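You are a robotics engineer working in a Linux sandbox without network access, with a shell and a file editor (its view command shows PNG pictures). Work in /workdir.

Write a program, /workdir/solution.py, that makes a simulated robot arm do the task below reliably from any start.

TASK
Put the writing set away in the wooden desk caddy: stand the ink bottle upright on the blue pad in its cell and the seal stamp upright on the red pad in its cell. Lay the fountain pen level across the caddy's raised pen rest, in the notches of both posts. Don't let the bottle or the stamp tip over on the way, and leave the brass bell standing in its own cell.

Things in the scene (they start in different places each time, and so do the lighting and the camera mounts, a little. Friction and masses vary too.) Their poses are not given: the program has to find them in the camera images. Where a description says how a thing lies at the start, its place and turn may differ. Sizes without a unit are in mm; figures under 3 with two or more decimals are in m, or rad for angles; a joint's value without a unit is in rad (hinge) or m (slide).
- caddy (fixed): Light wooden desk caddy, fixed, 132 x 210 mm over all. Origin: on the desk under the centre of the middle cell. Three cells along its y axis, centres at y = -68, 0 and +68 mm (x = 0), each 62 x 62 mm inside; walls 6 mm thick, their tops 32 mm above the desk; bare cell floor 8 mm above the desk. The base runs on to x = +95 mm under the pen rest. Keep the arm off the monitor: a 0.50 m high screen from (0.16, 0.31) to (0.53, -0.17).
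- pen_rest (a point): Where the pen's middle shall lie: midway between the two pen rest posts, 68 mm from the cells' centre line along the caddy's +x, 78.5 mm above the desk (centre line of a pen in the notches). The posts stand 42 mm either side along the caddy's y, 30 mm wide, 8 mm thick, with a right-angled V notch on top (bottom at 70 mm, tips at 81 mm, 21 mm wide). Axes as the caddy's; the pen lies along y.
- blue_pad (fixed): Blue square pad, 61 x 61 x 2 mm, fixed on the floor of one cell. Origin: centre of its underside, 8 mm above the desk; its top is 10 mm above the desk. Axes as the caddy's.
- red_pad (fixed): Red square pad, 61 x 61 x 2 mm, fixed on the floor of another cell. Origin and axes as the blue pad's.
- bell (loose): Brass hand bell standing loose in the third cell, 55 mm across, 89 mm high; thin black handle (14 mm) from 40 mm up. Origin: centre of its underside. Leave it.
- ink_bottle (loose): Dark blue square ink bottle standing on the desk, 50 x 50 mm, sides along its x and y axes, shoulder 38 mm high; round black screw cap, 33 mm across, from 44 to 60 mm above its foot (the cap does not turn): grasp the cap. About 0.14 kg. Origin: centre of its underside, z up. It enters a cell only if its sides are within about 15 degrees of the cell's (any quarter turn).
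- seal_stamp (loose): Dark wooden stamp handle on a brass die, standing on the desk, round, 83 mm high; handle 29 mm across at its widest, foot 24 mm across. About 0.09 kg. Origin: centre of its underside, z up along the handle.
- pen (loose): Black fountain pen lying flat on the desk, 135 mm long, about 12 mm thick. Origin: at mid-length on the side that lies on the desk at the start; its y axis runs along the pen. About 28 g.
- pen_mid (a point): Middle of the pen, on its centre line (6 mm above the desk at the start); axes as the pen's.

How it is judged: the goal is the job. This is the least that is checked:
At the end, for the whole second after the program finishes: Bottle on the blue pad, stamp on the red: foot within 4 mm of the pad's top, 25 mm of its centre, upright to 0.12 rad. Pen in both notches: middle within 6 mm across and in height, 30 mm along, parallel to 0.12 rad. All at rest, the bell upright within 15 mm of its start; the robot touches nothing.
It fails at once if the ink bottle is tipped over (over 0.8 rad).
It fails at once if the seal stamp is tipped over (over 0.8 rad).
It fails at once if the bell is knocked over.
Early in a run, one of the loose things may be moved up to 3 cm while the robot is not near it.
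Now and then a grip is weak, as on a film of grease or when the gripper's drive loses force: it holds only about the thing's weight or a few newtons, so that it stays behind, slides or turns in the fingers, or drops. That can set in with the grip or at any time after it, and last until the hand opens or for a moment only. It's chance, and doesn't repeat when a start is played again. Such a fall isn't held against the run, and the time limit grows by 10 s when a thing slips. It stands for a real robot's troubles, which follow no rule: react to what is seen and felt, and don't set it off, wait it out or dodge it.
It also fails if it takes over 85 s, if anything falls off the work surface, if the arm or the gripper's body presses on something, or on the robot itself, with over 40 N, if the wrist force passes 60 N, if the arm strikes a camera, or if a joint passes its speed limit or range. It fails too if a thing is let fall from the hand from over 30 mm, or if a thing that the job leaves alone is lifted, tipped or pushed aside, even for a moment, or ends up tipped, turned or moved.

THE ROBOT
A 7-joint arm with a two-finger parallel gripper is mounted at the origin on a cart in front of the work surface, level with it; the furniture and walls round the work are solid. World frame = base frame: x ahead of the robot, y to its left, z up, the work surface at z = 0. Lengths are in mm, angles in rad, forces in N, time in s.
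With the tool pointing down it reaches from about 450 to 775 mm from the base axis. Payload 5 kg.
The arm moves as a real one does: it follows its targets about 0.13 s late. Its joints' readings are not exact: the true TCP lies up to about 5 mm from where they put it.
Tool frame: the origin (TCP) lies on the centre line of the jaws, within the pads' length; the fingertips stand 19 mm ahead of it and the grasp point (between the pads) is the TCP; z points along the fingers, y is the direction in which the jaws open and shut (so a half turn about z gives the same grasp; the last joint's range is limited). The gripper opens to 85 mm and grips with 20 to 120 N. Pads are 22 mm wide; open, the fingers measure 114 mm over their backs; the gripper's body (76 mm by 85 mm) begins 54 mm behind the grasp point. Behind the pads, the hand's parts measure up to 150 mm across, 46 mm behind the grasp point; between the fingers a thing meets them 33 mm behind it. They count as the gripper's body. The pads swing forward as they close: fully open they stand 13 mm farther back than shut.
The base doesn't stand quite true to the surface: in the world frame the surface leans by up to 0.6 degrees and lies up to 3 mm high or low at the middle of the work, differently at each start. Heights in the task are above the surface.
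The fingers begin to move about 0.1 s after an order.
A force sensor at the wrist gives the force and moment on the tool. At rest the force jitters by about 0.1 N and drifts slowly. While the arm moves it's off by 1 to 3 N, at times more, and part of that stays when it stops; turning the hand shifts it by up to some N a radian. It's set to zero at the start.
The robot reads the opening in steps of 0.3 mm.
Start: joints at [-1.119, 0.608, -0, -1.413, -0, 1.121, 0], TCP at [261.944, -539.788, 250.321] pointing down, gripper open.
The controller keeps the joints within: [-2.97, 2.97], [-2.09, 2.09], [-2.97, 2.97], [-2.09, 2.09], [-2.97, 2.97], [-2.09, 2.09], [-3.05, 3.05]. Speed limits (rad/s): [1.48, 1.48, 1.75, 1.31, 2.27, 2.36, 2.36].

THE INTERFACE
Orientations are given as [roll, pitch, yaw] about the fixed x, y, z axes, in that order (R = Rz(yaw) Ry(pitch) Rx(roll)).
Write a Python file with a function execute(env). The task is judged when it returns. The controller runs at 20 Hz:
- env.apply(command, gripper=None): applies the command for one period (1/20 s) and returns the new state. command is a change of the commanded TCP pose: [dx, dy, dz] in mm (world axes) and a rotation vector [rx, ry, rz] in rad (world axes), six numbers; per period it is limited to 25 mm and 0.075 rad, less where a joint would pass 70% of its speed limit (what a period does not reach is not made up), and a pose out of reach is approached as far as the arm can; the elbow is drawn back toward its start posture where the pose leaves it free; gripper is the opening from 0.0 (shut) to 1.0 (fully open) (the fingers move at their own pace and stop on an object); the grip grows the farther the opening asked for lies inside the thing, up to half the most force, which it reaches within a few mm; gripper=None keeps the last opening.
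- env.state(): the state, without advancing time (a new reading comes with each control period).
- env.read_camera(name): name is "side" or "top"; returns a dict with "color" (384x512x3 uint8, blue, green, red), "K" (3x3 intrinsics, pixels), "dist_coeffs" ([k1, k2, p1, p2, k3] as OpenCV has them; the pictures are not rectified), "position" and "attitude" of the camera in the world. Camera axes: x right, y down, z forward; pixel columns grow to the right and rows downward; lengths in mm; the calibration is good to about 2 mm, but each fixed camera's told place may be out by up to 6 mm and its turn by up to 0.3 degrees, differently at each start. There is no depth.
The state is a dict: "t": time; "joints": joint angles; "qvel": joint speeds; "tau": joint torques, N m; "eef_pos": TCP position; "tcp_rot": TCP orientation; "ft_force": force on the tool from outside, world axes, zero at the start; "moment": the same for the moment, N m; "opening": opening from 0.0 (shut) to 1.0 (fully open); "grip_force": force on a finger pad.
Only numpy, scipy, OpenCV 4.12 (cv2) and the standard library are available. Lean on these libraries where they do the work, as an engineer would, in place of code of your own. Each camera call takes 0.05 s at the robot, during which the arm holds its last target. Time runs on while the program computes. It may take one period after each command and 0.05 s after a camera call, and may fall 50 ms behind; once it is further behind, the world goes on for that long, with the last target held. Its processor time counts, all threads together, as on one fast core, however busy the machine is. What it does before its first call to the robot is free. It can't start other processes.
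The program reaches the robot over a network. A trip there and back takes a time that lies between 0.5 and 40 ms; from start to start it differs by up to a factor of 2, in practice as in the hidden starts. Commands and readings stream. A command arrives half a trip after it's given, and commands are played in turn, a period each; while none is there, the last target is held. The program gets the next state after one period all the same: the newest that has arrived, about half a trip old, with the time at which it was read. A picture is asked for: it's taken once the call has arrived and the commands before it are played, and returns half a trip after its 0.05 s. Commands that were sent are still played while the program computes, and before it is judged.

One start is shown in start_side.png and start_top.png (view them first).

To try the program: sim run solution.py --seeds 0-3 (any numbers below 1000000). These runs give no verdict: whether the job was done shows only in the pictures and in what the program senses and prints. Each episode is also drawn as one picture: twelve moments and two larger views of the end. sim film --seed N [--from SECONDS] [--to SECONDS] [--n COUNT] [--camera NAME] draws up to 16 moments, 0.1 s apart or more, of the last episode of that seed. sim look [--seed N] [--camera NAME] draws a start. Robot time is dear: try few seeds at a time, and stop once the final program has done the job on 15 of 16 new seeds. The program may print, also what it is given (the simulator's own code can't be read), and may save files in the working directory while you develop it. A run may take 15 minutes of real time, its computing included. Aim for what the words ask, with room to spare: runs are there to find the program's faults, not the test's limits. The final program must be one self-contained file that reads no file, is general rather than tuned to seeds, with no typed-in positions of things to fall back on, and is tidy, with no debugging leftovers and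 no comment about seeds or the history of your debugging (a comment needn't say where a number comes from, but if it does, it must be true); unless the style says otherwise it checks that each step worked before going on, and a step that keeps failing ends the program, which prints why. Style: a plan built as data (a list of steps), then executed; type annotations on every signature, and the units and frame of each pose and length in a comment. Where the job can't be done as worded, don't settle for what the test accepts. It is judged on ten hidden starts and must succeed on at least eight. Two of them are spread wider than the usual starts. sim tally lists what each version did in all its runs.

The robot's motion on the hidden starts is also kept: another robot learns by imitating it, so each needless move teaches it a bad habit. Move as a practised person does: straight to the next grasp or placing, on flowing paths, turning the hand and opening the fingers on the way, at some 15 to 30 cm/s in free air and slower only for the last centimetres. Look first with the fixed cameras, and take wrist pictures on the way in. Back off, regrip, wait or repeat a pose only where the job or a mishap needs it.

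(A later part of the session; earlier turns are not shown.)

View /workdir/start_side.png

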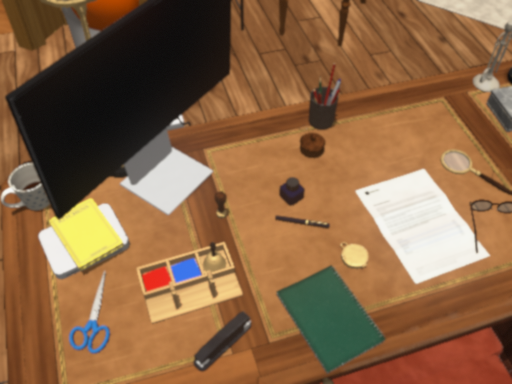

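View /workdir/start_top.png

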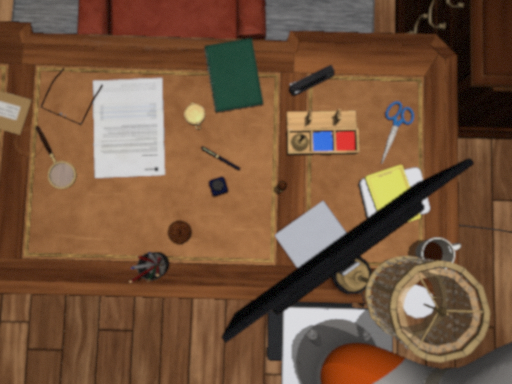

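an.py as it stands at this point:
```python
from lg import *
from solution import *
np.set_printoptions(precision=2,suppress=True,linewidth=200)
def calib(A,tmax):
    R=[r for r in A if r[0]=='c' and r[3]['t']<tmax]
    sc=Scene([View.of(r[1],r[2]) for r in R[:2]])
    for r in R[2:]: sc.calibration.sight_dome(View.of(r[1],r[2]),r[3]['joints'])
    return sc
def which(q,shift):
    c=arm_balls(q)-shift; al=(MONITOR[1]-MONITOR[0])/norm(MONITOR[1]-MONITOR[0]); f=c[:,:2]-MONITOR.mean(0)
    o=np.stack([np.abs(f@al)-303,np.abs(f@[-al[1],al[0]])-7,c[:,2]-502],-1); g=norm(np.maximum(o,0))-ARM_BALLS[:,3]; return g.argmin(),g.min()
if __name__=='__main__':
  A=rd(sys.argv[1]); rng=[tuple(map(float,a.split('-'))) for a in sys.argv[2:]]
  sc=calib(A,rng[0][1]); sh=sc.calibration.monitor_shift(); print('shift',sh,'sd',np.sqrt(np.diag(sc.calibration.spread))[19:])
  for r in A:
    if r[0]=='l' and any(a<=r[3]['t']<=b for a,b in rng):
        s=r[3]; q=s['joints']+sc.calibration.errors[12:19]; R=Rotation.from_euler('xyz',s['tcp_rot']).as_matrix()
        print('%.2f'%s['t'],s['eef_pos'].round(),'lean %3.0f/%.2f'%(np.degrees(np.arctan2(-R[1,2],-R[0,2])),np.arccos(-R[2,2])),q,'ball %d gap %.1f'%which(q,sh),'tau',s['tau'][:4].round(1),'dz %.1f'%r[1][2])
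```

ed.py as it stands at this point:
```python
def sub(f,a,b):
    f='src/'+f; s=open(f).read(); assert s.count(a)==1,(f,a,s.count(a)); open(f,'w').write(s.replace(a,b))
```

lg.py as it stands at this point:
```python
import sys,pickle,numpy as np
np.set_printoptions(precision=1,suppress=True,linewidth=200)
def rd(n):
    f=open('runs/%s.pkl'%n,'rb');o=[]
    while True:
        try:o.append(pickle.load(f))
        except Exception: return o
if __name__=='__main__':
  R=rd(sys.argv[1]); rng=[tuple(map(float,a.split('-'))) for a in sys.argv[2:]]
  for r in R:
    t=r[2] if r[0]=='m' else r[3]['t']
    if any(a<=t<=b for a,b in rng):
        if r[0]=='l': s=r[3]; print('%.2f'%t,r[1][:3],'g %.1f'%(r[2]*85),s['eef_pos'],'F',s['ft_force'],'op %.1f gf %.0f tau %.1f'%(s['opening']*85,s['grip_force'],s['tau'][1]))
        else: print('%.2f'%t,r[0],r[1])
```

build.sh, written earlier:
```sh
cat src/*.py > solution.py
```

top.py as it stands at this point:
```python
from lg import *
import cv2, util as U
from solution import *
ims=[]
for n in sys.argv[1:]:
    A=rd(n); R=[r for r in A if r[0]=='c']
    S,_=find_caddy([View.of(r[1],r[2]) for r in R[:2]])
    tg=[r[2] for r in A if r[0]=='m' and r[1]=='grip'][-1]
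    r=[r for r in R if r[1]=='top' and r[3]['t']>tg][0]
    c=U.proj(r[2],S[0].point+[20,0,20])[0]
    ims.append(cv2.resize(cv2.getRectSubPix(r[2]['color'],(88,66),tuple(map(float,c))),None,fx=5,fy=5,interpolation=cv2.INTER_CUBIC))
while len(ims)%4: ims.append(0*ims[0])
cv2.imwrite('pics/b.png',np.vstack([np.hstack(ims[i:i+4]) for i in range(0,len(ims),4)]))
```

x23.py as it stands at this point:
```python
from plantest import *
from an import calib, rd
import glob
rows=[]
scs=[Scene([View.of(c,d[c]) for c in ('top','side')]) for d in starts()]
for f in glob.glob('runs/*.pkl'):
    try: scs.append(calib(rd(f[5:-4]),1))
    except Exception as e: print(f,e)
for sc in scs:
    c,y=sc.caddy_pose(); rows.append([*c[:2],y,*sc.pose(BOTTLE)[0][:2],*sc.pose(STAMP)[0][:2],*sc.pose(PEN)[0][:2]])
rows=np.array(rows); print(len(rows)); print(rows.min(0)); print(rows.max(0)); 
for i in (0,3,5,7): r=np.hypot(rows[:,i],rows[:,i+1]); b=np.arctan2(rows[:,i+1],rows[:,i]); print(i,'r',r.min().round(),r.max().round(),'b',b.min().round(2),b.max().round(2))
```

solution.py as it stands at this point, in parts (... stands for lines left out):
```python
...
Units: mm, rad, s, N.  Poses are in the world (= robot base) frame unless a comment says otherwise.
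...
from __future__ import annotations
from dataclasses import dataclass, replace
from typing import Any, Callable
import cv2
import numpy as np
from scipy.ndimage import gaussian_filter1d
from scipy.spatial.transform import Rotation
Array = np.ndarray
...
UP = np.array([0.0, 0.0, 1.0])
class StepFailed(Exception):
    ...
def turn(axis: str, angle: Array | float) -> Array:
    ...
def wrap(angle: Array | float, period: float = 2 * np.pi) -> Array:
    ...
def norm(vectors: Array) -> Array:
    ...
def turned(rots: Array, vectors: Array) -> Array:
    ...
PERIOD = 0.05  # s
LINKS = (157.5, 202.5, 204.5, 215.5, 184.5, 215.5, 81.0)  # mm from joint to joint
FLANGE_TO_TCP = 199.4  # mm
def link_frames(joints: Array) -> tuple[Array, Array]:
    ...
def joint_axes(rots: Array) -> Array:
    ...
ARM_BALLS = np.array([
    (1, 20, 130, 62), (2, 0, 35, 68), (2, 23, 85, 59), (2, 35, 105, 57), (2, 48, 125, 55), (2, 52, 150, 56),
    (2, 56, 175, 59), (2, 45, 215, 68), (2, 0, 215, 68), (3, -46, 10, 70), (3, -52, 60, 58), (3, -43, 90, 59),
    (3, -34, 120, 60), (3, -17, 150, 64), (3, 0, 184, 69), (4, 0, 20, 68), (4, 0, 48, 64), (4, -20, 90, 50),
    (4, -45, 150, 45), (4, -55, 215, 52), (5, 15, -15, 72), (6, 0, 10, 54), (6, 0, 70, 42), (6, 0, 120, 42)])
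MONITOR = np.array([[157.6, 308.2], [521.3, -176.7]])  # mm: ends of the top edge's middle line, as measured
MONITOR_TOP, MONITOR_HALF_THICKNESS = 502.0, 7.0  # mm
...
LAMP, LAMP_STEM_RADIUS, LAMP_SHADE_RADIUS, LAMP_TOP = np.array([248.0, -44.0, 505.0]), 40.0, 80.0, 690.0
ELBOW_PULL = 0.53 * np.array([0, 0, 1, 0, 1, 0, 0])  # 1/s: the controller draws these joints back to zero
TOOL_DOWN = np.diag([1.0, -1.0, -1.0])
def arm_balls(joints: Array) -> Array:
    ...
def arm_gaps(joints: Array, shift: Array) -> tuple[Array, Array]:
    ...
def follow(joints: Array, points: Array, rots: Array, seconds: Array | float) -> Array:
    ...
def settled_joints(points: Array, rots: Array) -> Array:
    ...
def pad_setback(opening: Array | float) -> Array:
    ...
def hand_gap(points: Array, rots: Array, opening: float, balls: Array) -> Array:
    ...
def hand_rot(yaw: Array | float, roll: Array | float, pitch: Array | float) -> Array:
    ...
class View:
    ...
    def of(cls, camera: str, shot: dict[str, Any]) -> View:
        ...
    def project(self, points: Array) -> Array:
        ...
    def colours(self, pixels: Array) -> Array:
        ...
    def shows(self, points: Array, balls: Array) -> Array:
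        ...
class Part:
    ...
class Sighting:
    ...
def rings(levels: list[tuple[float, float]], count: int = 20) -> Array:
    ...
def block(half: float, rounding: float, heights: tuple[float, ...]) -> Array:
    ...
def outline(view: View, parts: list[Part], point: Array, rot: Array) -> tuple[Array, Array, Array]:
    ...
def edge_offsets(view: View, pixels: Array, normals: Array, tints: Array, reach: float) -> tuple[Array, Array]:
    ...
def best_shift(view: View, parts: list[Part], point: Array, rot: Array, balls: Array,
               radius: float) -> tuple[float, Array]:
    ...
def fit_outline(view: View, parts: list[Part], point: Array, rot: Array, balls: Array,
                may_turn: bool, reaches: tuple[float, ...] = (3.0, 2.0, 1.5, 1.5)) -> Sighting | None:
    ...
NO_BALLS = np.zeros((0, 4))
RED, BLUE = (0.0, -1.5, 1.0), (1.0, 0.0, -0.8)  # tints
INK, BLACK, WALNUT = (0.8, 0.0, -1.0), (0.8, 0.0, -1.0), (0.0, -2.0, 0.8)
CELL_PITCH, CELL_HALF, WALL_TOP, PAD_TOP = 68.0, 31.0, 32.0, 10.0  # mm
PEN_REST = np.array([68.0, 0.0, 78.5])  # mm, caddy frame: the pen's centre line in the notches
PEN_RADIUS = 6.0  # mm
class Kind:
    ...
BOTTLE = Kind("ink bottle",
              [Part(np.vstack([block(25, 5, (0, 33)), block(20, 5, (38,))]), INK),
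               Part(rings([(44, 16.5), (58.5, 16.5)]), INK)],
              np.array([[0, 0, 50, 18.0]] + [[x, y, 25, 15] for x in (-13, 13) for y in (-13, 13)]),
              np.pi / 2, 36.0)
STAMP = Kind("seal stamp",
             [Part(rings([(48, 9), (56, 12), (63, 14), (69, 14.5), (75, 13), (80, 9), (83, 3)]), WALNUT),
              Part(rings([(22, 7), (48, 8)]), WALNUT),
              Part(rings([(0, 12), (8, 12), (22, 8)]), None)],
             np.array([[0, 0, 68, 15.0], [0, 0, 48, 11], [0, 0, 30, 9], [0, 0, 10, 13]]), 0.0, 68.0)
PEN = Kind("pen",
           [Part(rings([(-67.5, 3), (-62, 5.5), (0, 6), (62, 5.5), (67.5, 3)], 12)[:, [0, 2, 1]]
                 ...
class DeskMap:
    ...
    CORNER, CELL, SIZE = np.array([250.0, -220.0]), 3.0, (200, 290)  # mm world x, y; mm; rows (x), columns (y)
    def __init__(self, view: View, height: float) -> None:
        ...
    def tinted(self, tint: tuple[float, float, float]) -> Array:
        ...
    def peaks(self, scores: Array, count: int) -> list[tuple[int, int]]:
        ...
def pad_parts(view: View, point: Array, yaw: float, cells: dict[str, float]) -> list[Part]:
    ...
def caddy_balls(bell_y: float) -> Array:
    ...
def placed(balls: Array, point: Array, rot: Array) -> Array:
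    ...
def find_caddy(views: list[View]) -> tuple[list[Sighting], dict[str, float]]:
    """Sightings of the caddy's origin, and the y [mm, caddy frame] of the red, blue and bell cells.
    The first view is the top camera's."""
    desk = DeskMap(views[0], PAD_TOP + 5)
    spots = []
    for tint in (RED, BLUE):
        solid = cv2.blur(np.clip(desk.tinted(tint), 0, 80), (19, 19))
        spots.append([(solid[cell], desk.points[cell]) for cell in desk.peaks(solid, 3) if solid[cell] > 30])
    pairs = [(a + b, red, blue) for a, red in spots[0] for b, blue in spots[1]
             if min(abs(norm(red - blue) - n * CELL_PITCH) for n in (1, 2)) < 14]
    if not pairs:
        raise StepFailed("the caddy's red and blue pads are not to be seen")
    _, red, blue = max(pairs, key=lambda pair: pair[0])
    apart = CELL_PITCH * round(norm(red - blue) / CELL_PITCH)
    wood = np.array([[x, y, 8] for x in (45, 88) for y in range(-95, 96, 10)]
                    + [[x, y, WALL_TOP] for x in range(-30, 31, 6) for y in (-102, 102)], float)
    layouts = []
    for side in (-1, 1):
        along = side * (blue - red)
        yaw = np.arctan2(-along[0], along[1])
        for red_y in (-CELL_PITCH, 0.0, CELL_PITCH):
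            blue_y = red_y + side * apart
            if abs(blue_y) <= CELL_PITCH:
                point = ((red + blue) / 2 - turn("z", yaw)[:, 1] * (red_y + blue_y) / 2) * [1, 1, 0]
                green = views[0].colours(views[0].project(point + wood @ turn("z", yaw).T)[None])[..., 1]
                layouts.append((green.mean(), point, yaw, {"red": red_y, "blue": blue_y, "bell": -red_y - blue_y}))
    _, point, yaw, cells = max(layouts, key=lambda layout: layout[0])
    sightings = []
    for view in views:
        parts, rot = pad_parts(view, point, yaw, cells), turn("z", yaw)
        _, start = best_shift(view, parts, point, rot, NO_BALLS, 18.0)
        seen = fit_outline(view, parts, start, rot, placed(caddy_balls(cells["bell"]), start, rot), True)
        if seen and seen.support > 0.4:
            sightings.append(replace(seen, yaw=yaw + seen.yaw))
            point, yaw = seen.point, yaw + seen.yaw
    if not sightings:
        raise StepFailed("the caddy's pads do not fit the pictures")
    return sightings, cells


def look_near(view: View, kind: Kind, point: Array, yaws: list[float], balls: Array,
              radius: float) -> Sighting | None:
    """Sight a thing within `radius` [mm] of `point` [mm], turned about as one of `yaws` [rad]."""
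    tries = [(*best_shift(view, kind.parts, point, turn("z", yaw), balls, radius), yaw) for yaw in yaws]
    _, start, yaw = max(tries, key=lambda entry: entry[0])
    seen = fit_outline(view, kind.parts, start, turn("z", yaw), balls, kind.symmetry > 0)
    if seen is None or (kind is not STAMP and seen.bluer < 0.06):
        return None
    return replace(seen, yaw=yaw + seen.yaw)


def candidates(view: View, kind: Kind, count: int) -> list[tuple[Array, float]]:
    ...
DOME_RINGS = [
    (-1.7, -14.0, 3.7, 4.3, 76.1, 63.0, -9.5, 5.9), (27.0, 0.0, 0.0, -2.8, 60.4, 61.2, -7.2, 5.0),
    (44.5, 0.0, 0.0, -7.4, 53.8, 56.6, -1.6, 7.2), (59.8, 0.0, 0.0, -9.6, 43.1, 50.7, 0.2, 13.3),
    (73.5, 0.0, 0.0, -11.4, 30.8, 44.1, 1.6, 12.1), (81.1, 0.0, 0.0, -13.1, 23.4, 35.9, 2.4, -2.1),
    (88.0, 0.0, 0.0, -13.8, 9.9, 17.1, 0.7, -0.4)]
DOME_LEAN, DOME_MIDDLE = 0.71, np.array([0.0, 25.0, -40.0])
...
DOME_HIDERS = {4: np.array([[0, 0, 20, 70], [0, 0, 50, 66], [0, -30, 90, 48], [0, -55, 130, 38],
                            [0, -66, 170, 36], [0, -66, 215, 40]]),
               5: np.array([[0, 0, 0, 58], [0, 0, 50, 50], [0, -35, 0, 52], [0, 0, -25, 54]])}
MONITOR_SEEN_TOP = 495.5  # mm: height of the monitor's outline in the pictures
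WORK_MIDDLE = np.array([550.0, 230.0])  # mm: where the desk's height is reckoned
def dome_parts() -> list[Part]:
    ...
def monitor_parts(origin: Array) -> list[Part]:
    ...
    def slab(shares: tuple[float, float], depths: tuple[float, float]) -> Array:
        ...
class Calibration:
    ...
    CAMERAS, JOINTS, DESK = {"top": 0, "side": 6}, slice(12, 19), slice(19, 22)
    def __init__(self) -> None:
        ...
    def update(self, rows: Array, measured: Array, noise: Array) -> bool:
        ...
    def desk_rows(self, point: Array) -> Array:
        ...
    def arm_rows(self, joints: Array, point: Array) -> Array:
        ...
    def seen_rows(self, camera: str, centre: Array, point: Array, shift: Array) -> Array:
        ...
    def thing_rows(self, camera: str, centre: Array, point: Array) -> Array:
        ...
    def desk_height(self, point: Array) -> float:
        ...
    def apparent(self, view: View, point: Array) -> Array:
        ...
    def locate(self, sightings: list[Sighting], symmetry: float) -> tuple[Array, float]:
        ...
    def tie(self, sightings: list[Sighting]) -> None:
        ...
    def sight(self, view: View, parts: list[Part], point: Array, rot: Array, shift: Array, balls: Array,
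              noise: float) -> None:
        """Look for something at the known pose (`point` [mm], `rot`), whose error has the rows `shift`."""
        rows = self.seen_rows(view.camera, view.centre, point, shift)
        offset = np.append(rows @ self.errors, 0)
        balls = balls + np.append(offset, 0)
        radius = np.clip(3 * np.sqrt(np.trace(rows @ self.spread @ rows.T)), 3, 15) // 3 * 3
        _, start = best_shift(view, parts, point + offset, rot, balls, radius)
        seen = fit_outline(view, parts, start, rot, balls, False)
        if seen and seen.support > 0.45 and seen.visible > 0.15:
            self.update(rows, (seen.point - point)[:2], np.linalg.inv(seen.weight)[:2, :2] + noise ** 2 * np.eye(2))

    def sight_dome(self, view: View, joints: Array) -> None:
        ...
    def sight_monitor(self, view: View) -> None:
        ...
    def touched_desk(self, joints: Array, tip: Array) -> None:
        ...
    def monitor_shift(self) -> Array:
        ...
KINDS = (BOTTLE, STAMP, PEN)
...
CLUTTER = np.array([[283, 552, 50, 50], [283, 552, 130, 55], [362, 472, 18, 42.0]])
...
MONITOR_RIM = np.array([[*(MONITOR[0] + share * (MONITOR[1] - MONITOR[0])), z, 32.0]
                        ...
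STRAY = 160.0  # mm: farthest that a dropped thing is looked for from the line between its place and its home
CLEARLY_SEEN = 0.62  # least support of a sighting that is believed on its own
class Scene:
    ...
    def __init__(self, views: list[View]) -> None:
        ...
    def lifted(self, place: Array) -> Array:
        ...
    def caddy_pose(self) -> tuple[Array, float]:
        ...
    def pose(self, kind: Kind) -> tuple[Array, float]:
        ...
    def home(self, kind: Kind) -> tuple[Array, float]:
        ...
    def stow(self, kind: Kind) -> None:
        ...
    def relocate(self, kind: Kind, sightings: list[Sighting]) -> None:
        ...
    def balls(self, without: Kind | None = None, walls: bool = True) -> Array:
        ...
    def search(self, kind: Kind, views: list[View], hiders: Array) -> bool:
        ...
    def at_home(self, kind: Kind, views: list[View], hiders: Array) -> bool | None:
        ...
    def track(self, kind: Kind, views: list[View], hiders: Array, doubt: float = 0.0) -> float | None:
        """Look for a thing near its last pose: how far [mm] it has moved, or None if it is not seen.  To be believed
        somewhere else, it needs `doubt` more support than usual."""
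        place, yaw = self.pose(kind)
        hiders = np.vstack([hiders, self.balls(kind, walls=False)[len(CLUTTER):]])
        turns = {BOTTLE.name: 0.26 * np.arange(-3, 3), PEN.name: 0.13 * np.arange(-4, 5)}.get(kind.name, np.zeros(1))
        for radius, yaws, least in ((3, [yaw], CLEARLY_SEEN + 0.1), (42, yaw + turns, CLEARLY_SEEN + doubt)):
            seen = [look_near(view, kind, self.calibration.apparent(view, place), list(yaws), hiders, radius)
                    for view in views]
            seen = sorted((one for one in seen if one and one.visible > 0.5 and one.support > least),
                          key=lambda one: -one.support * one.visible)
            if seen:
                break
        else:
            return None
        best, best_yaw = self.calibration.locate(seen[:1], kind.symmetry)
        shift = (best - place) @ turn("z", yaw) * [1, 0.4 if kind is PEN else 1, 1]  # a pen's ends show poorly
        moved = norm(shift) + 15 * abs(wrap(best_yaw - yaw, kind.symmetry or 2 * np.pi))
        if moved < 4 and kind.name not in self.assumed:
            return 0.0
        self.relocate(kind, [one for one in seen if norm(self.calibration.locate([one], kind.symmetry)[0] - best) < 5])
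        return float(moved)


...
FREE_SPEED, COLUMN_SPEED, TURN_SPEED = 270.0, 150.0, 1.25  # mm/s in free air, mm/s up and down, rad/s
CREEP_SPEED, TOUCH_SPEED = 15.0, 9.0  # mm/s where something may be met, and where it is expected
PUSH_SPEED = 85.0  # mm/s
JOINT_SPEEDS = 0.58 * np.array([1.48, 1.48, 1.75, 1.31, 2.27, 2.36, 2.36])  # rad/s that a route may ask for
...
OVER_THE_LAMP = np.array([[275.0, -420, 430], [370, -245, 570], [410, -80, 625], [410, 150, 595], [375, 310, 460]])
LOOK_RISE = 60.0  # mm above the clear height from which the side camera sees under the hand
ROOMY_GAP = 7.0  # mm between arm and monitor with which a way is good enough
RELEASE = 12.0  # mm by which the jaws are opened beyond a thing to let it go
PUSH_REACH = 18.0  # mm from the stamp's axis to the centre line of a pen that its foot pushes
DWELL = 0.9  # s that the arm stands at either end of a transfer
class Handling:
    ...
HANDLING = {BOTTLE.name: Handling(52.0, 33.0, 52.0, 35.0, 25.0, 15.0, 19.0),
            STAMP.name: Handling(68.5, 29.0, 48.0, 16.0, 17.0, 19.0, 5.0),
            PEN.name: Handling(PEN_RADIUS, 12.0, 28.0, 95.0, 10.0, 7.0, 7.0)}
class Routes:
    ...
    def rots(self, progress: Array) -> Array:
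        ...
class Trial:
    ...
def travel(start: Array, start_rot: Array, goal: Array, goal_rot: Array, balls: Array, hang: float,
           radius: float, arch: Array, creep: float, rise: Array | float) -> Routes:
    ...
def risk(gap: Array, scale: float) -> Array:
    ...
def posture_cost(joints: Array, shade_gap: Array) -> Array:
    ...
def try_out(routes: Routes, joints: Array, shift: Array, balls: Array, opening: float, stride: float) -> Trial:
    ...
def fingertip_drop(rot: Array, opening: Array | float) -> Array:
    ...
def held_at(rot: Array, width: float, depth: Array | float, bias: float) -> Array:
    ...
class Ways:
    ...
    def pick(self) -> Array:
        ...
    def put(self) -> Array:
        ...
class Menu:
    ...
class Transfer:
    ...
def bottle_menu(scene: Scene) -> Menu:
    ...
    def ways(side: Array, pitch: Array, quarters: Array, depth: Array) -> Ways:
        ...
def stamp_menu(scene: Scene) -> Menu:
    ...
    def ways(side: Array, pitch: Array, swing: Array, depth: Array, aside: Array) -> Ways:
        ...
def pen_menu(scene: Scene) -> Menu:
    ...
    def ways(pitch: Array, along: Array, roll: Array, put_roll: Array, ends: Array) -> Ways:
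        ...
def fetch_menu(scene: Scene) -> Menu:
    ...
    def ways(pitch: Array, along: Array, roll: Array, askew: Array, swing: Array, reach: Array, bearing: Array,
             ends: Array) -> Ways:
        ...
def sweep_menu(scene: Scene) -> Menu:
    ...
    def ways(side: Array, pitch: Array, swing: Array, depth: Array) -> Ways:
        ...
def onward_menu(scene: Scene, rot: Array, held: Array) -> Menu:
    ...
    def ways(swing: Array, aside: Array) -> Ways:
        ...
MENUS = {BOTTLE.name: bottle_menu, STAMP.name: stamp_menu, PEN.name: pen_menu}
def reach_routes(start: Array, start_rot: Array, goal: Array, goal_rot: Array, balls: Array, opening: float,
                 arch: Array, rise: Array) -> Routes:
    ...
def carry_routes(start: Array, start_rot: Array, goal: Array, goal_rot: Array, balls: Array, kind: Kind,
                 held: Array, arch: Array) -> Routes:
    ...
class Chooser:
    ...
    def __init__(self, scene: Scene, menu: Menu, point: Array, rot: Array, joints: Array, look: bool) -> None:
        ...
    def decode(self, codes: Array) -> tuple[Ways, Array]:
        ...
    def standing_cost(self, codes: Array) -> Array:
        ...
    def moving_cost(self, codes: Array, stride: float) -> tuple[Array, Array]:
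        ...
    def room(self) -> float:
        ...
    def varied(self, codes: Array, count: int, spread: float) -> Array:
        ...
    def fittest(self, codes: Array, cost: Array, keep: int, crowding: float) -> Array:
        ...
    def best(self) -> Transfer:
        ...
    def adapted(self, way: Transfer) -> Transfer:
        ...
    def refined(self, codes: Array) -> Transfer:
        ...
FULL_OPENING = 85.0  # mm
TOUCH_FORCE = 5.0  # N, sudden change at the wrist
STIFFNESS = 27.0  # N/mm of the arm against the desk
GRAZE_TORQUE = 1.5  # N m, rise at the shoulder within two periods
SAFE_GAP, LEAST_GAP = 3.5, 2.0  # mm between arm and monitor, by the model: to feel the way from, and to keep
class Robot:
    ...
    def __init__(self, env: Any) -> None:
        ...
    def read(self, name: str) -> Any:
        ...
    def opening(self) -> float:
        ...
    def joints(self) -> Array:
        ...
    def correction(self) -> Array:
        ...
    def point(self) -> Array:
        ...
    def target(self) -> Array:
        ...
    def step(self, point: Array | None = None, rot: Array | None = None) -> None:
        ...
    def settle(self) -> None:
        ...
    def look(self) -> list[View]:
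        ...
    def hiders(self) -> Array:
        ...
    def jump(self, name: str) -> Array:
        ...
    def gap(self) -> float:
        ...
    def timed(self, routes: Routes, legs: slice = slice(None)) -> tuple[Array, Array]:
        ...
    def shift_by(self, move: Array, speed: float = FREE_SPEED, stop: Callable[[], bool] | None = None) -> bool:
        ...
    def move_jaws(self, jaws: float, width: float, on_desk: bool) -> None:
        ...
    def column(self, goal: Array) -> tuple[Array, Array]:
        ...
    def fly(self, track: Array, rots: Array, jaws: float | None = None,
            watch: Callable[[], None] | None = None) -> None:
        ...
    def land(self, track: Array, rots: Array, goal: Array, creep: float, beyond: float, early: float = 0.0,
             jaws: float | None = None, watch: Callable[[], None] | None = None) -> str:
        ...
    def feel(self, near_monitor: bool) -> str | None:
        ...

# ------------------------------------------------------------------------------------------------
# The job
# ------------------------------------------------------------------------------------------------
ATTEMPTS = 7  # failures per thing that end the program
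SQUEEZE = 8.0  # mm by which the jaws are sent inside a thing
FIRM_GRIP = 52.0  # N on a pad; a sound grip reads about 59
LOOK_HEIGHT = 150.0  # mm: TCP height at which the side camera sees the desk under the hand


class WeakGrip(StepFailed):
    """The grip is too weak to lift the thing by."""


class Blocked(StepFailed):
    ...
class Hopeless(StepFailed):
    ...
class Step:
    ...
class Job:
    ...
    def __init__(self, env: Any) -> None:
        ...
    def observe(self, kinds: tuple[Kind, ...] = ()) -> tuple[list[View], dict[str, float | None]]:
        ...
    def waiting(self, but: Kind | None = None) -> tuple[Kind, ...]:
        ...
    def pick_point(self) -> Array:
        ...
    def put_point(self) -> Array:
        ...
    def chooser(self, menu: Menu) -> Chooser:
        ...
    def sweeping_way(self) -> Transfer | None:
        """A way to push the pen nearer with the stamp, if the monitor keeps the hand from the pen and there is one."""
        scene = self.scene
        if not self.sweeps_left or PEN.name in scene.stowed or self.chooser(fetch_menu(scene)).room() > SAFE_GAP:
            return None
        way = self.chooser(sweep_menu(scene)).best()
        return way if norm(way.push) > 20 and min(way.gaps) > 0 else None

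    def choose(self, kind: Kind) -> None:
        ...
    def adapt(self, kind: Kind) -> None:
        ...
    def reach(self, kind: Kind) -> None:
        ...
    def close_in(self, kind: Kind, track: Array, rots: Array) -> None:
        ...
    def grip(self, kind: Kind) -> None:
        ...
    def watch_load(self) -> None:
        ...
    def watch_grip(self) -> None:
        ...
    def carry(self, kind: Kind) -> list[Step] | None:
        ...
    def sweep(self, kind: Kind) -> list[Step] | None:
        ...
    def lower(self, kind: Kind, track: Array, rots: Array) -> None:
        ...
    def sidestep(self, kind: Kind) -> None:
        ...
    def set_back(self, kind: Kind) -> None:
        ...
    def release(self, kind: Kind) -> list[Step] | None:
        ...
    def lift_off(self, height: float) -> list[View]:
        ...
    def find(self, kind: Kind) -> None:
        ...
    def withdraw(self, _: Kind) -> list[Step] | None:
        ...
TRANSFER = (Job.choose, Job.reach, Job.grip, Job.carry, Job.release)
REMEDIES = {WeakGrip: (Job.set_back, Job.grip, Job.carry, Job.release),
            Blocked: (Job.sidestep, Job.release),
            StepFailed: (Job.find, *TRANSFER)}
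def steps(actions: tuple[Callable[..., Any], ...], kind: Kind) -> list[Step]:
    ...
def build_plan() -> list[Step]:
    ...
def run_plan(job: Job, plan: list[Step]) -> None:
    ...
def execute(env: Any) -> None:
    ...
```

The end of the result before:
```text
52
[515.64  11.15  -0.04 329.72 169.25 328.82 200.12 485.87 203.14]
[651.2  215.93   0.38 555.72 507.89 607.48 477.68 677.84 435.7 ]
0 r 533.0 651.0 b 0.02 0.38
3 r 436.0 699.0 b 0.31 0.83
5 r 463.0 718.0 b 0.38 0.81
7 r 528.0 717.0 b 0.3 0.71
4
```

```bash
cd /workdir && cat ends.py; python3 ends.py pics/film_90_209.png pics/film_90_15.png pics/film_90_212.png pics/film_87_14.png; cat ptest.py | head -30
```

View /workdir/pics/a.png

```text
import sys,cv2,numpy as np
ims=[]
for f in sys.argv[1:]:
    im=cv2.imread(f)[675:,600:]; b,g,r=[im[...,i].astype(int) for i in range(3)]
    m=((r>90)&(g<.3*r)&(b<.3*r)); m[:220]=0; m[:,330:]=0; m[400:]=0
    ys,xs=np.nonzero(m); c=(np.clip(np.median(xs),205,235) if len(xs) else 215,np.median(ys)+10 if len(ys) else 320)
    t=cv2.resize(cv2.getRectSubPix(im,(190,140),tuple(map(float,c))),None,fx=2.5,fy=2.5,interpolation=cv2.INTER_CUBIC)
    t=(255*(t/255)**.75).astype(np.uint8); cv2.putText(t,f.split('_')[-1][:-4],(5,20),0,.7,(0,255,255),2); ims.append(t)
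while len(ims)%4: ims.append(0*ims[0])
cv2.imwrite('pics/a.png',np.vstack([np.hstack(ims[i:i+4]) for i in range(0,len(ims),4)]))
import util as U, time, glob, numpy as np, cv2
from solution import *
def starts():
    D=[dict(top=d['top'][0],side=d['side'][0]) for d in U.load()]
    for f in sorted(glob.glob('ex/d*.pkl')): D.append(U.rd(f)[1][0])
    return D
def crop(v,parts,s,w=24,z=5):
    c=v.project(s.point+[0,0,25]); o=np.round(c-w).astype(int)
    im=cv2.resize(cv2.getRectSubPix(v.image,(2*w+1,2*w+1),tuple(map(float,o+w))).clip(0,255).astype(np.uint8),None,fx=z,fy=z,interpolation=cv2.INTER_CUBIC)
    for p in v.project(outline(v,parts,s.point,turn('z',s.yaw))[0]):
        x,y=((p-o+.5)*z).astype(int)
        if 0<=x<im.shape[1] and 0<=y<im.shape[0]: im[y:y+2,x:x+2]=(0,255,0)
    return im
if __name__=='__main__':
  for k,d in enumerate(starts()):
    t=time.process_time()
    V=[View.of(c,d[c]) for c in ('top','side')]
    S,cells=find_caddy(V)
    print(k,'caddy',S[0].point[:2].round(),S[1].point[:2]-S[0].point[:2],'yaw %.3f %.3f sup %.2f %.2f'%(S[0].yaw,S[1].yaw-S[0].yaw,S[0].support,S[1].support),list(cells.values()))
    for kind in (BOTTLE,STAMP,PEN):
        r=[]
        for p,y in candidates(V[0],kind,4):
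            a=look_near(V[0],kind,p,[y],NO_BALLS,3)
            b=a and look_near(V[1],kind,a.point,[a.yaw],NO_BALLS,21)
            if b: r.append((a,b))
        a,b=max(r,key=lambda x:x[0].support+x[1].support)
        print('    ',kind.name[:4],a.point[:2].round(),b.point[:2]-a.point[:2],'%.2f %.3f'%(a.yaw,b.yaw-a.yaw),' '.join('%.2f/%.2f'%(a.support,b.support) for a,b in r))
    print('   t',time.process_time()-t)
```

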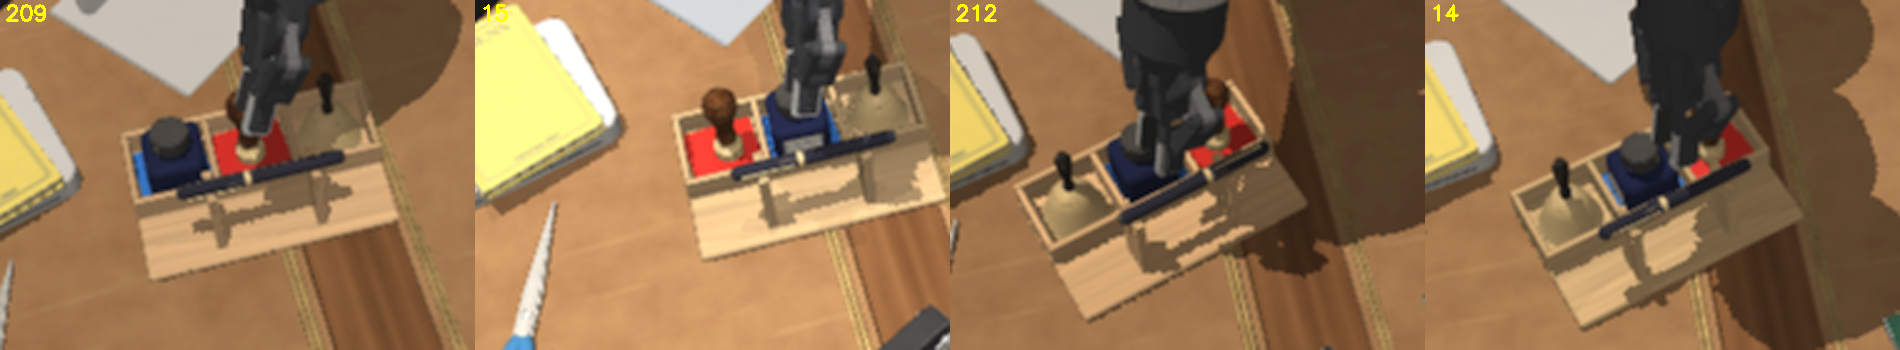

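```bash
cd /workdir && cat src/c_see.py | sed -n 1,165p; cat > x24.py <<'E'
from an import *
from ptest import crop
A=rd('r108794'); C=[r for r in A if r[0]=='c']; sc=calib(A,30); print(sc.pose(PEN))
ims=[]
for r in C[:12]:
    v=View.of(r[1],r[2]); p,y=sc.pose(PEN) if r[3]['t']<1 else (np.array([469,211,0.]),sc.pose(PEN)[1])
    s=look_near(v,PEN,sc.calibration.apparent(v,p),list(y+.13*np.arange(-2,3)),NO_BALLS,30)
    if s: print(r[1],r[3]['t'],sc.calibration.locate([s],np.pi),'%.2f %.2f'%(s.support,s.visible))
    if s: ims.append(crop(v,PEN.parts,s,36,4))
while len(ims)%6: ims.append(0*ims[0])
cv2.imwrite('pics/b.png',np.vstack([np.hstack(ims[i:i+6]) for i in range(0,len(ims),6)]))
E
OMP_NUM_THREADS=1 python3 x24.py
```

View /workdir/pics/b.png

```text
# ------------------------------------------------------------------------------------------------
# Seeing
# ------------------------------------------------------------------------------------------------
@dataclass
class View:
    """One undistorted picture, with the camera's told pose."""
    camera: str
    image: Array  # float, blue-green-red
    intrinsics: Array  # 3x3, pixels
    centre: Array  # mm, world
    rot: Array  # camera axes in the world

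    @classmethod
    def of(cls, camera: str, shot: dict[str, Any]) -> View:
        """The view for what `env.read_camera` returned."""
        image = cv2.undistort(shot["color"], shot["K"], shot["dist_coeffs"]).astype(np.float32)
        rot = Rotation.from_euler("xyz", shot["attitude"]).as_matrix()
        return cls(camera, image, np.asarray(shot["K"]), np.asarray(shot["position"]), rot)

    def project(self, points: Array) -> Array:
        """Pixels (..., 2) of world points (..., 3) [mm]."""
        rays = (points - self.centre) @ (self.rot @ self.intrinsics.T)
        return rays[..., :2] / rays[..., 2:]

    def colours(self, pixels: Array) -> Array:
        """Colours (n, m, 3) at pixels (n, m, 2)."""
        return cv2.remap(self.image, pixels.astype(np.float32), None, cv2.INTER_LINEAR,
                         borderMode=cv2.BORDER_REPLICATE)

    def shows(self, points: Array, balls: Array) -> Array:
        """Which world points (n, 3) are in the picture and not behind `balls` (m, 4: centre, radius)."""
        pixels = self.project(points)
        inside = ((pixels > 4) & (pixels < np.array(self.image.shape[1::-1]) - 5)).all(axis=1)
        rays = self.centre - points
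        offsets = balls[None, :, :3] - points[:, None]
        along = np.einsum("nmi,ni->nm", offsets, rays / norm(rays)[:, None])
        return inside & ~((along > 0) & (norm(offsets) ** 2 - along ** 2 < balls[:, 3] ** 2)).any(axis=1)


@dataclass
class Part:
    """A convex piece of a thing."""
    corners: Array  # (n, 3) mm, in the thing's frame
    tint: tuple[float, float, float] | None  # blue-green-red weights that make it stand out; None: it only hides
    longest_edge: float = np.inf  # pixels; longer stretches of its outline are not trusted


@dataclass
class Sighting:
    """Where one camera sees a thing, if the thing is at the height assumed."""
    camera: str
    centre: Array  # the camera's told place, mm, world
    point: Array  # the thing's origin, mm, world
    yaw: float  # rad about z, from the rotation assumed
    weight: Array  # 3x3 inverse covariance of x, y [mm] and yaw [rad]
    support: float  # share of the visible outline that has an edge in the picture
    visible: float  # share of the outline that is not hidden
    bluer: float  # how much bluer it is inside than round about (log ratio); a shadow is not


def rings(levels: list[tuple[float, float]], count: int = 20) -> Array:
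    """Points (n, 3) [mm] on circles round the z axis, given as (height, radius)."""
    angles = np.linspace(0, 2 * np.pi, count, endpoint=False)
    return np.array([[r * np.cos(a), r * np.sin(a), z] for z, r in levels for a in angles])


def block(half: float, rounding: float, heights: tuple[float, ...]) -> Array:
    """Corners (n, 3) [mm] of an upright square prism with cut edges."""
    flat = [(a * sx, b * sy) for a, b in ((half, half - rounding), (half - rounding, half))
            for sx in (-1, 1) for sy in (-1, 1)]
    return np.array([[x, y, z] for x, y in flat for z in heights])


def outline(view: View, parts: list[Part], point: Array, rot: Array) -> tuple[Array, Array, Array]:
    """Samples of the outline of a thing at pose (`point` [mm], `rot`): world points (n, 3) [mm],
    outward normals in the picture (n, 2) and tints (n, 3)."""
    world = [point + part.corners @ rot.T for part in parts]
    pixels = [view.project(corners).astype(np.float32) for corners in world]
    orders = [cv2.convexHull(flat, returnPoints=False)[:, 0] for flat in pixels]
    samples = []
    for i, part in enumerate(parts):
        if part.tint is None:
            continue
        loop = np.append(orders[i], orders[i][0])
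        edges = np.diff(pixels[i][loop], axis=0)
        lengths = np.maximum(norm(edges), 1e-6)
        ends = np.cumsum(lengths)
        along = np.arange(0.1, ends[-1], max(1.3, ends[-1] / 200))
        edge = np.searchsorted(ends, along)
        back = ((ends[edge] - along) / lengths[edge])[:, None]
        points = world[i][loop[edge]] * back + world[i][loop[edge + 1]] * (1 - back)
        normals = edges[edge, ::-1] * [1, -1] / lengths[edge, None]
        keep = lengths[edge] < part.longest_edge
        beside = view.project(points) + 0.7 * normals
        for j in set(range(len(parts))) - {i}:
            hull = pixels[j][orders[j]]
            keep &= [cv2.pointPolygonTest(hull, (u, v), False) < 0 for u, v in beside.tolist()]
        samples.append((points[keep], normals[keep], np.tile(part.tint, (keep.sum(), 1))))
    return tuple(np.concatenate(column) for column in zip(*samples))


def edge_offsets(view: View, pixels: Array, normals: Array, tints: Array, reach: float) -> tuple[Array, Array]:
    """How far [pixels] along each normal, within `reach`, the tint falls most steeply, and how steeply."""
    steps = np.arange(-reach - 1.0, reach + 1.01, 0.5)
    profile = np.einsum("nmc,nc->nm", view.colours(pixels[:, None] + steps[:, None] * normals[:, None]), tints)
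    fall = -2 * gaussian_filter1d(profile, 1.0, axis=1, order=1, mode="nearest")
    peaks = (fall[:, 1:-1] >= fall[:, :-2]) & (fall[:, 1:-1] > fall[:, 2:])
    best = 1 + np.argmax(fall[:, 1:-1] * peaks * np.exp(-0.5 * (steps[1:-1] / reach) ** 2), axis=1)
    rows = np.arange(len(best))
    before, here, after = (fall[rows, best + k] for k in (-1, 0, 1))
    shift = np.clip((after - before) / np.maximum(2 * (2 * here - before - after), 1e-6), -0.5, 0.5)
    return steps[best] + 0.5 * shift, np.maximum(here * peaks[rows, best - 1], 0.0)


def best_shift(view: View, parts: list[Part], point: Array, rot: Array, balls: Array,
               radius: float) -> tuple[float, Array]:
    """Coarse search within `radius` [mm] of `point`: the best edge score and the origin [mm] that has it."""
    points, normals, tints = outline(view, parts, point, rot)
    keep = np.flatnonzero(view.shows(points, balls))[::1 + len(points) // 40]
    if len(keep) < 4:
        return 0.0, point
    span = np.arange(-radius, radius + 0.1, 3.0)
    shifts = np.array([[x, y, 0.0] for x in span for y in span if np.hypot(x, y) <= radius + 1])
    pixels = view.project(points[keep])[:, None] + view.project(point + shifts) - view.project(point)
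    step = 1.2 * normals[keep, None]
    fall = np.einsum("nmc,nc->nm", view.colours(pixels - step) - view.colours(pixels + step), tints[keep])
    scores = np.tanh(fall / 40).mean(axis=0)
    return float(scores.max()), point + shifts[scores.argmax()]


def fit_outline(view: View, parts: list[Part], point: Array, rot: Array, balls: Array,
                may_turn: bool, reaches: tuple[float, ...] = (3.0, 2.0, 1.5, 1.5)) -> Sighting | None:
    """Slide (and turn about z) a thing from pose (`point` [mm], `rot`) until its outline lies on the
    picture's edges.  `balls` hide what is behind them.  None if too little of it shows."""
    point, yaw, swell = point.astype(float), 0.0, 0.0
    damping = np.diag([0.01, 0.01, 5.0 if may_turn else 1e9, 5.0])
    for reach in reaches:
        points, normals, tints = outline(view, parts, point, turn("z", yaw) @ rot)
        shown = view.shows(points, balls)
        if shown.sum() < 10:
            return None
        points, normals, tints = points[shown], normals[shown], tints[shown]
        pixels = view.project(points)
        offsets, falls = edge_offsets(view, pixels + swell * normals, normals, tints, reach)
        motions = ([1.0, 0, 0], [0, 1.0, 0], np.cross(UP, points - point) * 0.01)
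        slopes = np.stack([((view.project(points + m) - pixels) * normals).sum(axis=1) for m in motions]
                          + [np.ones(len(points))], axis=1) * [1, 1, 100, 1]
        trust, step = np.clip((falls - 2) / 7, 0, 1), np.zeros(4)
        for scale in (reach, reach / 2, reach / 4, reach / 4):
            weights = trust / (1 + ((offsets - slopes @ step) / scale) ** 2) ** 2
            normal = slopes.T @ (weights[:, None] * slopes) + damping
            step = np.linalg.solve(normal, slopes.T @ (weights * offsets) - damping[3] * swell)
        point[:2] += step[:2]
        yaw, swell = yaw + step[2], swell + step[3]
    support = float(np.mean(trust * (np.abs(offsets - slopes @ step) < 0.7)))
    spread = np.linalg.inv(normal)[:3, :3] * 0.5 ** 2 + np.diag([0.5, 0.5, 0.005]) ** 2
    inner, outer = np.log(view.colours(pixels + np.array([-1.7, 3.5])[:, None, None] * normals) + 5) @ [1, 0, -1]
    return Sighting(view.camera, view.centre, point, yaw, np.linalg.inv(spread), support, float(shown.mean()),
                    float(np.mean(inner - outer)))


(array([484.95, 204.84,   0.  ]), np.float64(2.4941125176966272))
top 0.0583 (array([485.43, 204.82,   0.  ]), np.float64(2.4973578679057757)) 0.99 1.00
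side 0.1167 (array([484.56, 204.98,   0.  ]), np.float64(2.492106067037602)) 0.84 1.00
top 6.5083 (array([479.13, 223.48,   0.  ]), np.float64(2.4950714081413112)) 0.99 1.00
side 6.5667 (array([478.42, 223.78,   0.  ]), np.float64(2.4899011995642004)) 0.83 1.00
top 8.2083 (array([479.37, 223.85,   0.  ]), np.float64(2.493316858157468)) 0.96 1.00
side 8.275 (array([478.37, 223.76,   0.  ]), np.float64(2.4903297188074642)) 0.83 1.00
top 13.0417 (array([478.75, 223.59,   0.  ]), np.float64(2.498252384463022)) 0.56 1.00
side 13.1 (array([477.31, 222.8 ,   0.  ]), np.float64(2.4991382990247395)) 0.70 1.00
top 16.05 (array([479.33, 223.88,   0.  ]), np.float64(2.491509792692458)) 0.99 1.00
side 16.1083 (array([478.42, 223.83,   0.  ]), np.float64(2.489952428156583)) 0.83 1.00
top 17.975 (array([479.4 , 223.75,   0.  ]), np.float64(2.4910339382241835)) 1.00 1.00
side 18.0333 (array([478.44, 223.81,   0.  ]), np.float64(2.4907688161284502)) 0.83 1.00
```

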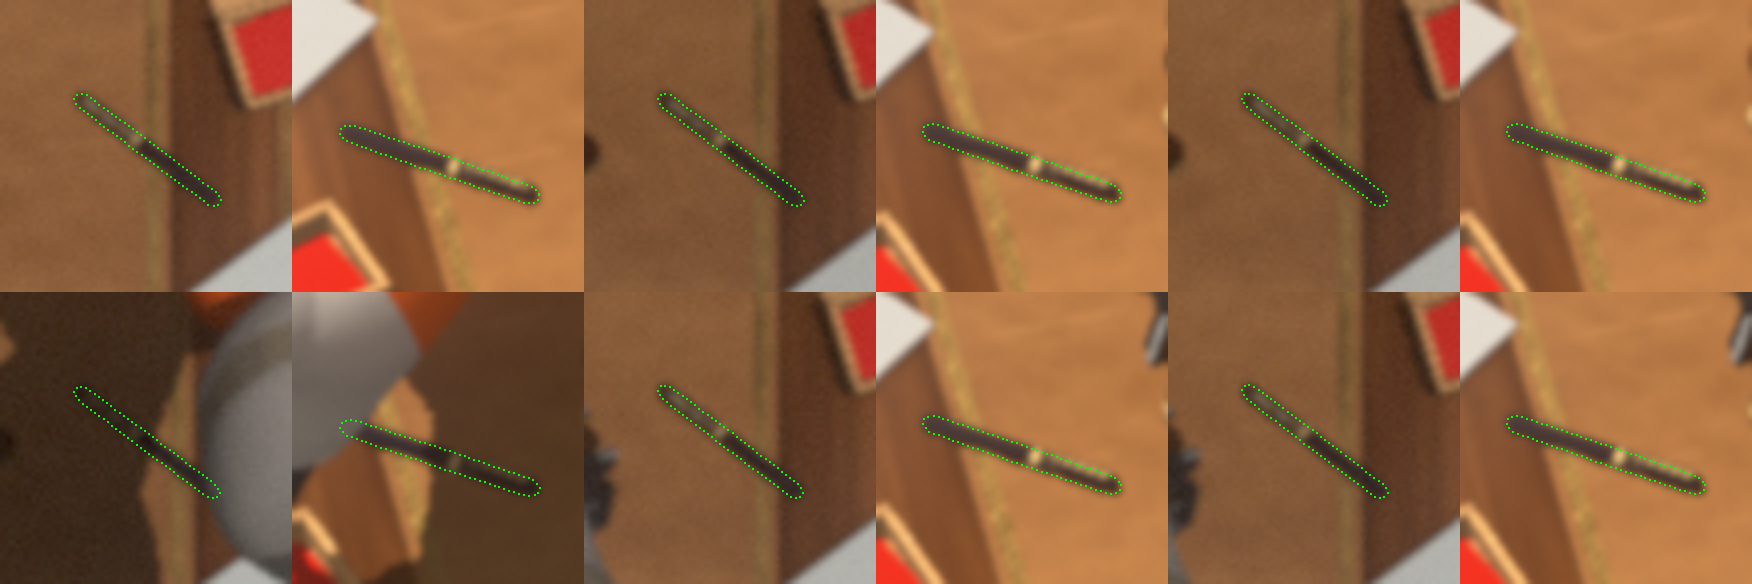

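```bash
cd /workdir && cp solution.py solution_old.py && python3 - <<'E'
from ed import sub
sub('c_see.py','''def best_shift(view: View, parts: list[Part], point: Array, rot: Array, balls: Array,
               radius: float) -> tuple[float, Array]:
    """Coarse search within `radius` [mm] of `point`: the best edge score and the origin [mm] that has it."""
    points, normals, tints = outline(view, parts, point, rot)
    keep = np.flatnonzero(view.shows(points, balls))[::1 + len(points) // 40]
    if len(keep) < 4:
        return 0.0, point
    span = np.arange(-radius, radius + 0.1, 3.0)
    shifts = np.array([[x, y, 0.0] for x in span for y in span if np.hypot(x, y) <= radius + 1])
''','''def disc(radius: float) -> Array:
    """A grid of level shifts (n, 3) [mm] of up to `radius` [mm]."""
    span = np.arange(-radius, radius + 0.1, 3.0)
    return np.array([[x, y, 0.0] for x in span for y in span if np.hypot(x, y) <= radius + 1])


def best_shift(view: View, parts: list[Part], point: Array, rot: Array, balls: Array, shifts: Array,
               samples: int = 40, doubt: float = 0.0) -> tuple[float, Array]:
    """Try `shifts` (n, 3) [mm] from `point` [mm] with some `samples` of the outline: the best edge score, less
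    `doubt` for each mm of shift, and the origin [mm] that has it."""
    points, normals, tints = outline(view, parts, point, rot)
    keep = np.flatnonzero(view.shows(points, balls))[::1 + len(points) // samples]
    if len(keep) < 4:
        return 0.0, point
''')
sub('c_see.py','''np.tanh(fall / 40).mean(axis=0)
''','''np.tanh(fall / 40).mean(axis=0) - doubt * norm(shifts)
''')
sub('d_things.py','NO_BALLS, 18.0)','NO_BALLS, disc(18.0))')
sub('e_cal.py','rot, balls, radius)','rot, balls, disc(radius))')
sub('d_things.py','''    tries = [(*best_shift(view, kind.parts, point, turn("z", yaw), balls, radius), yaw) for yaw in yaws]
''','''    shifts = disc(radius)
    tries = [(*best_shift(view, kind.parts, point, turn("z", yaw), balls, shifts), yaw) for yaw in yaws]
''')
sub('d_things.py','''    if seen is None or (kind is not STAMP''','''    if seen and kind is PEN:  # slid along itself it fits nearly as well, so that way is searched once more, finely
        yaw += seen.yaw
        rot = turn("z", yaw)
        _, start = best_shift(view, kind.parts, seen.point, rot, balls, np.outer(np.arange(-44, 45, 2), rot[:, 1]),
                              samples=200, doubt=0.0007)
        seen = fit_outline(view, kind.parts, start, rot, balls, True, (1.5, 1.5))
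    if seen is None or (kind is not STAMP''')
sub('f_scene.py','0.4 if kind is PEN','0.6 if kind is PEN')
sub('i_job.py','.room() > SAFE_GAP:','.room() > SWEEP_GAP:')
sub('i_job.py','''LOOK_HEIGHT = 150.0''','''SWEEP_GAP = 5.0  # mm between arm and monitor at the pen, below which the pen is first pushed nearer
LOOK_HEIGHT = 150.0''')
E
sh build.sh; cat > x25.py <<'E'
import glob,copy,time,importlib
from lg import *
import solution as N, solution_old as O
from scipy.spatial.transform import Rotation
np.set_printoptions(precision=1,suppress=True,linewidth=200)
def hid(M,sc,st):
    class E:
        def state(s): return st
    r=M.Robot(E()); r.calibration=sc.calibration; return r.hiders()
rng=np.random.default_rng(0); res={N:[],O:[]}; tm={N:0,O:0}
for f in sorted(glob.glob('runs/*.pkl')):
    A=rd(f[5:-4]); C=[]; tend=99
    for r in A:
        if r[0]=='l' and r[2] is not None and r[2]*85<10: tend=r[3]['t']-.5; break
    marks=[r[2] for r in A if r[0]=='m' and r[1]=='sweep']; tend=min([tend]+marks)
    C=[r for r in A if r[0]=='c' and r[3]['t']<tend]; P=[C[i:i+2] for i in range(2,len(C)-1,2)]
    if not P: continue
    sc={M:M.Scene([M.View.of(r[1],r[2]) for r in C[:2]]) for M in (N,O)}
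    d0=sc[N].pose(N.PEN)[0]-sc[O].pose(O.PEN)[0]
    refs=[]
    for p in P:
        s=copy.deepcopy(sc[N]); V=[N.View.of(r[1],r[2]) for r in p]
        if s.search(N.PEN,V,hid(N,s,p[0][3])) and max(x.support*x.visible for x in s.sightings['pen'])>.8: refs.append([*s.pose(N.PEN)[0],s.pose(N.PEN)[1]])
    if not refs: print(f,'no ref'); continue
    ref=np.median(refs,0); yaw=refs[0][3]; ref=ref[:3]; Rz=N.turn('z',yaw); line=[]
    for p in P:
        for trial in range(4):
            a=rng.uniform(0,6.28); d=np.array([np.cos(a),np.sin(a),0])*rng.uniform(10,30)*(trial>0)
            if trial==1: d=Rz[:,1]*rng.uniform(-30,30)
            for M in (N,O):
                s=copy.deepcopy(sc[M]); dd=ref+d-s.pose(M.PEN)[0]
                s.sightings['pen']=[M.replace(x,point=x.point+dd,yaw=yaw) for x in s.sightings['pen']]
                V=[M.View.of(r[1],r[2]) for r in p]; H=hid(M,s,p[0][3]); t=time.process_time(); m=s.track(M.PEN,V,H); tm[M]+=time.process_time()-t
                e=(s.pose(M.PEN)[0]-ref)@Rz
                res[M].append((trial,m is not None,abs(e[0]),abs(e[1])))
                if M is N and m is not None and (abs(e[1])>8 or abs(e[0])>4): line.append('t%.0f k%d %s'%(p[0][3]['t'],trial,e[:2]))
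    print(f,'first',d0[:2],'spread',np.ptp(np.array(refs)[:,:2],axis=0),line)
for M in (O,N):
    r=np.array(res[M]); print(M.__name__,'t',tm[M]/len(r))
    for k in (0,1,2):
        x=r[(r[:,0]==k)|((k==2)&(r[:,0]==3))]; s=x[x[:,1]>0]; print(k,len(x),'seen',len(s),'along pct',np.percentile(s[:,3],[50,80,90,97,100]),'across',np.percentile(s[:,2],[90,100]))
E
OMP_NUM_THREADS=1 python3 x25.py
```

```text
runs/r103932.pkl first [-0.  0.] spread [0.1 0.2] []
runs/r105754.pkl first [0.  0.1] spread [0.1 0.2] []
runs/r108794.pkl first [0. 0.] spread [0.1 0.2] ['t13 k0 [ 0.5 33.3]', 't13 k1 [ 0.6 38. ]', 't13 k2 [ 0.4 14.8]', 't21 k0 [ 1.  20.2]', 't21 k1 [ 1. 20.]', 't21 k3 [ 1.2 26.4]']
runs/r110870.pkl first [-0.  0.] spread [0.2 0.8] []
runs/r113744.pkl first [-0.1  0. ] spread [0.4 0.3] []
runs/r114613.pkl first [ 0. -0.] spread [0.5 0.6] []
runs/r119275.pkl first [0.6 0.4] spread [1.4 1.3] ['t20 k1 [ 0.  21.8]', 't20 k2 [-0.7 15.5]']
runs/r119692.pkl first [-0.   0.1] spread [0.3 0.8] []
runs/r120164.pkl first [0.  0.1] spread [0.5 0.5] []
runs/r121543.pkl first [-0. -0.] spread [0.8 0.1] []
runs/r122336.pkl first [-0. -0.] spread [0.2 0.3] []
runs/r124724.pkl first [-0.4  0.2] spread [1.1 0.3] []
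runs/r128657.pkl first [-0.  0.] spread [0.4 0.3] []
runs/r131145.pkl first [ 0. -0.] spread [0.3 0.3] []
runs/r132989.pkl first [-0. -0.] spread [0.6 0.5] []
runs/r133511.pkl first [-0.   0.1] spread [0.7 0.5] []
runs/r134927.pkl first [-0.2 -0.1] spread [1.4 0.6] []
runs/r135800.pkl first [0. 0.] spread [0.3 1.1] []
runs/r137578.pkl first [-0.1 -0.1] spread [0.3 0.3] []
runs/r138052.pkl first [-0.1 -0.1] spread [0.5 0.3] []
runs/r139528.pkl first [ 0. -0.] spread [0.1 0.1] []
runs/r146829.pkl first [0. 0.] spread [0.8 1.4] []
runs/r158345.pkl first [-0. -0.] spread [0.1 0.2] ['t8 k2 [ -0.1 -26.4]']
runs/r47147.pkl no ref
runs/r68960.pkl first [-0.1  0.2] spread [0.2 0.3] []
runs/r71125.pkl first [-0.  0.] spread [0.4 0.7] []
runs/r92126.pkl first [-0. -0.] spread [1.3 2.3] []
runs/r93852.pkl no ref
runs/r99221.pkl first [-0.  0.] spread [0.3 0.2] []
solution_old t 0.017345786214539083
0 141 seen 139 along pct [ 0.   0.   0.   0.1 13.7] across [0.1 0.6]
1 141 seen 139 along pct [ 3.5 13.9 19.9 25.7 29.8] across [0.3 0.9]
2 282 seen 278 along pct [ 0.4  8.7 17.6 25.2 36.7] across [0.5 2.6]
solution t 0.01732893526595755
0 141 seen 139 along pct [ 0.   0.   0.   0.1 33.3] across [0. 1.]
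1 141 seen 139 along pct [ 0.2  1.9  3.9  5.2 38. ] across [0.2 1. ]
2 282 seen 276 along pct [ 0.2  0.4  0.7  2.3 26.4] across [0.3 1.2]
```

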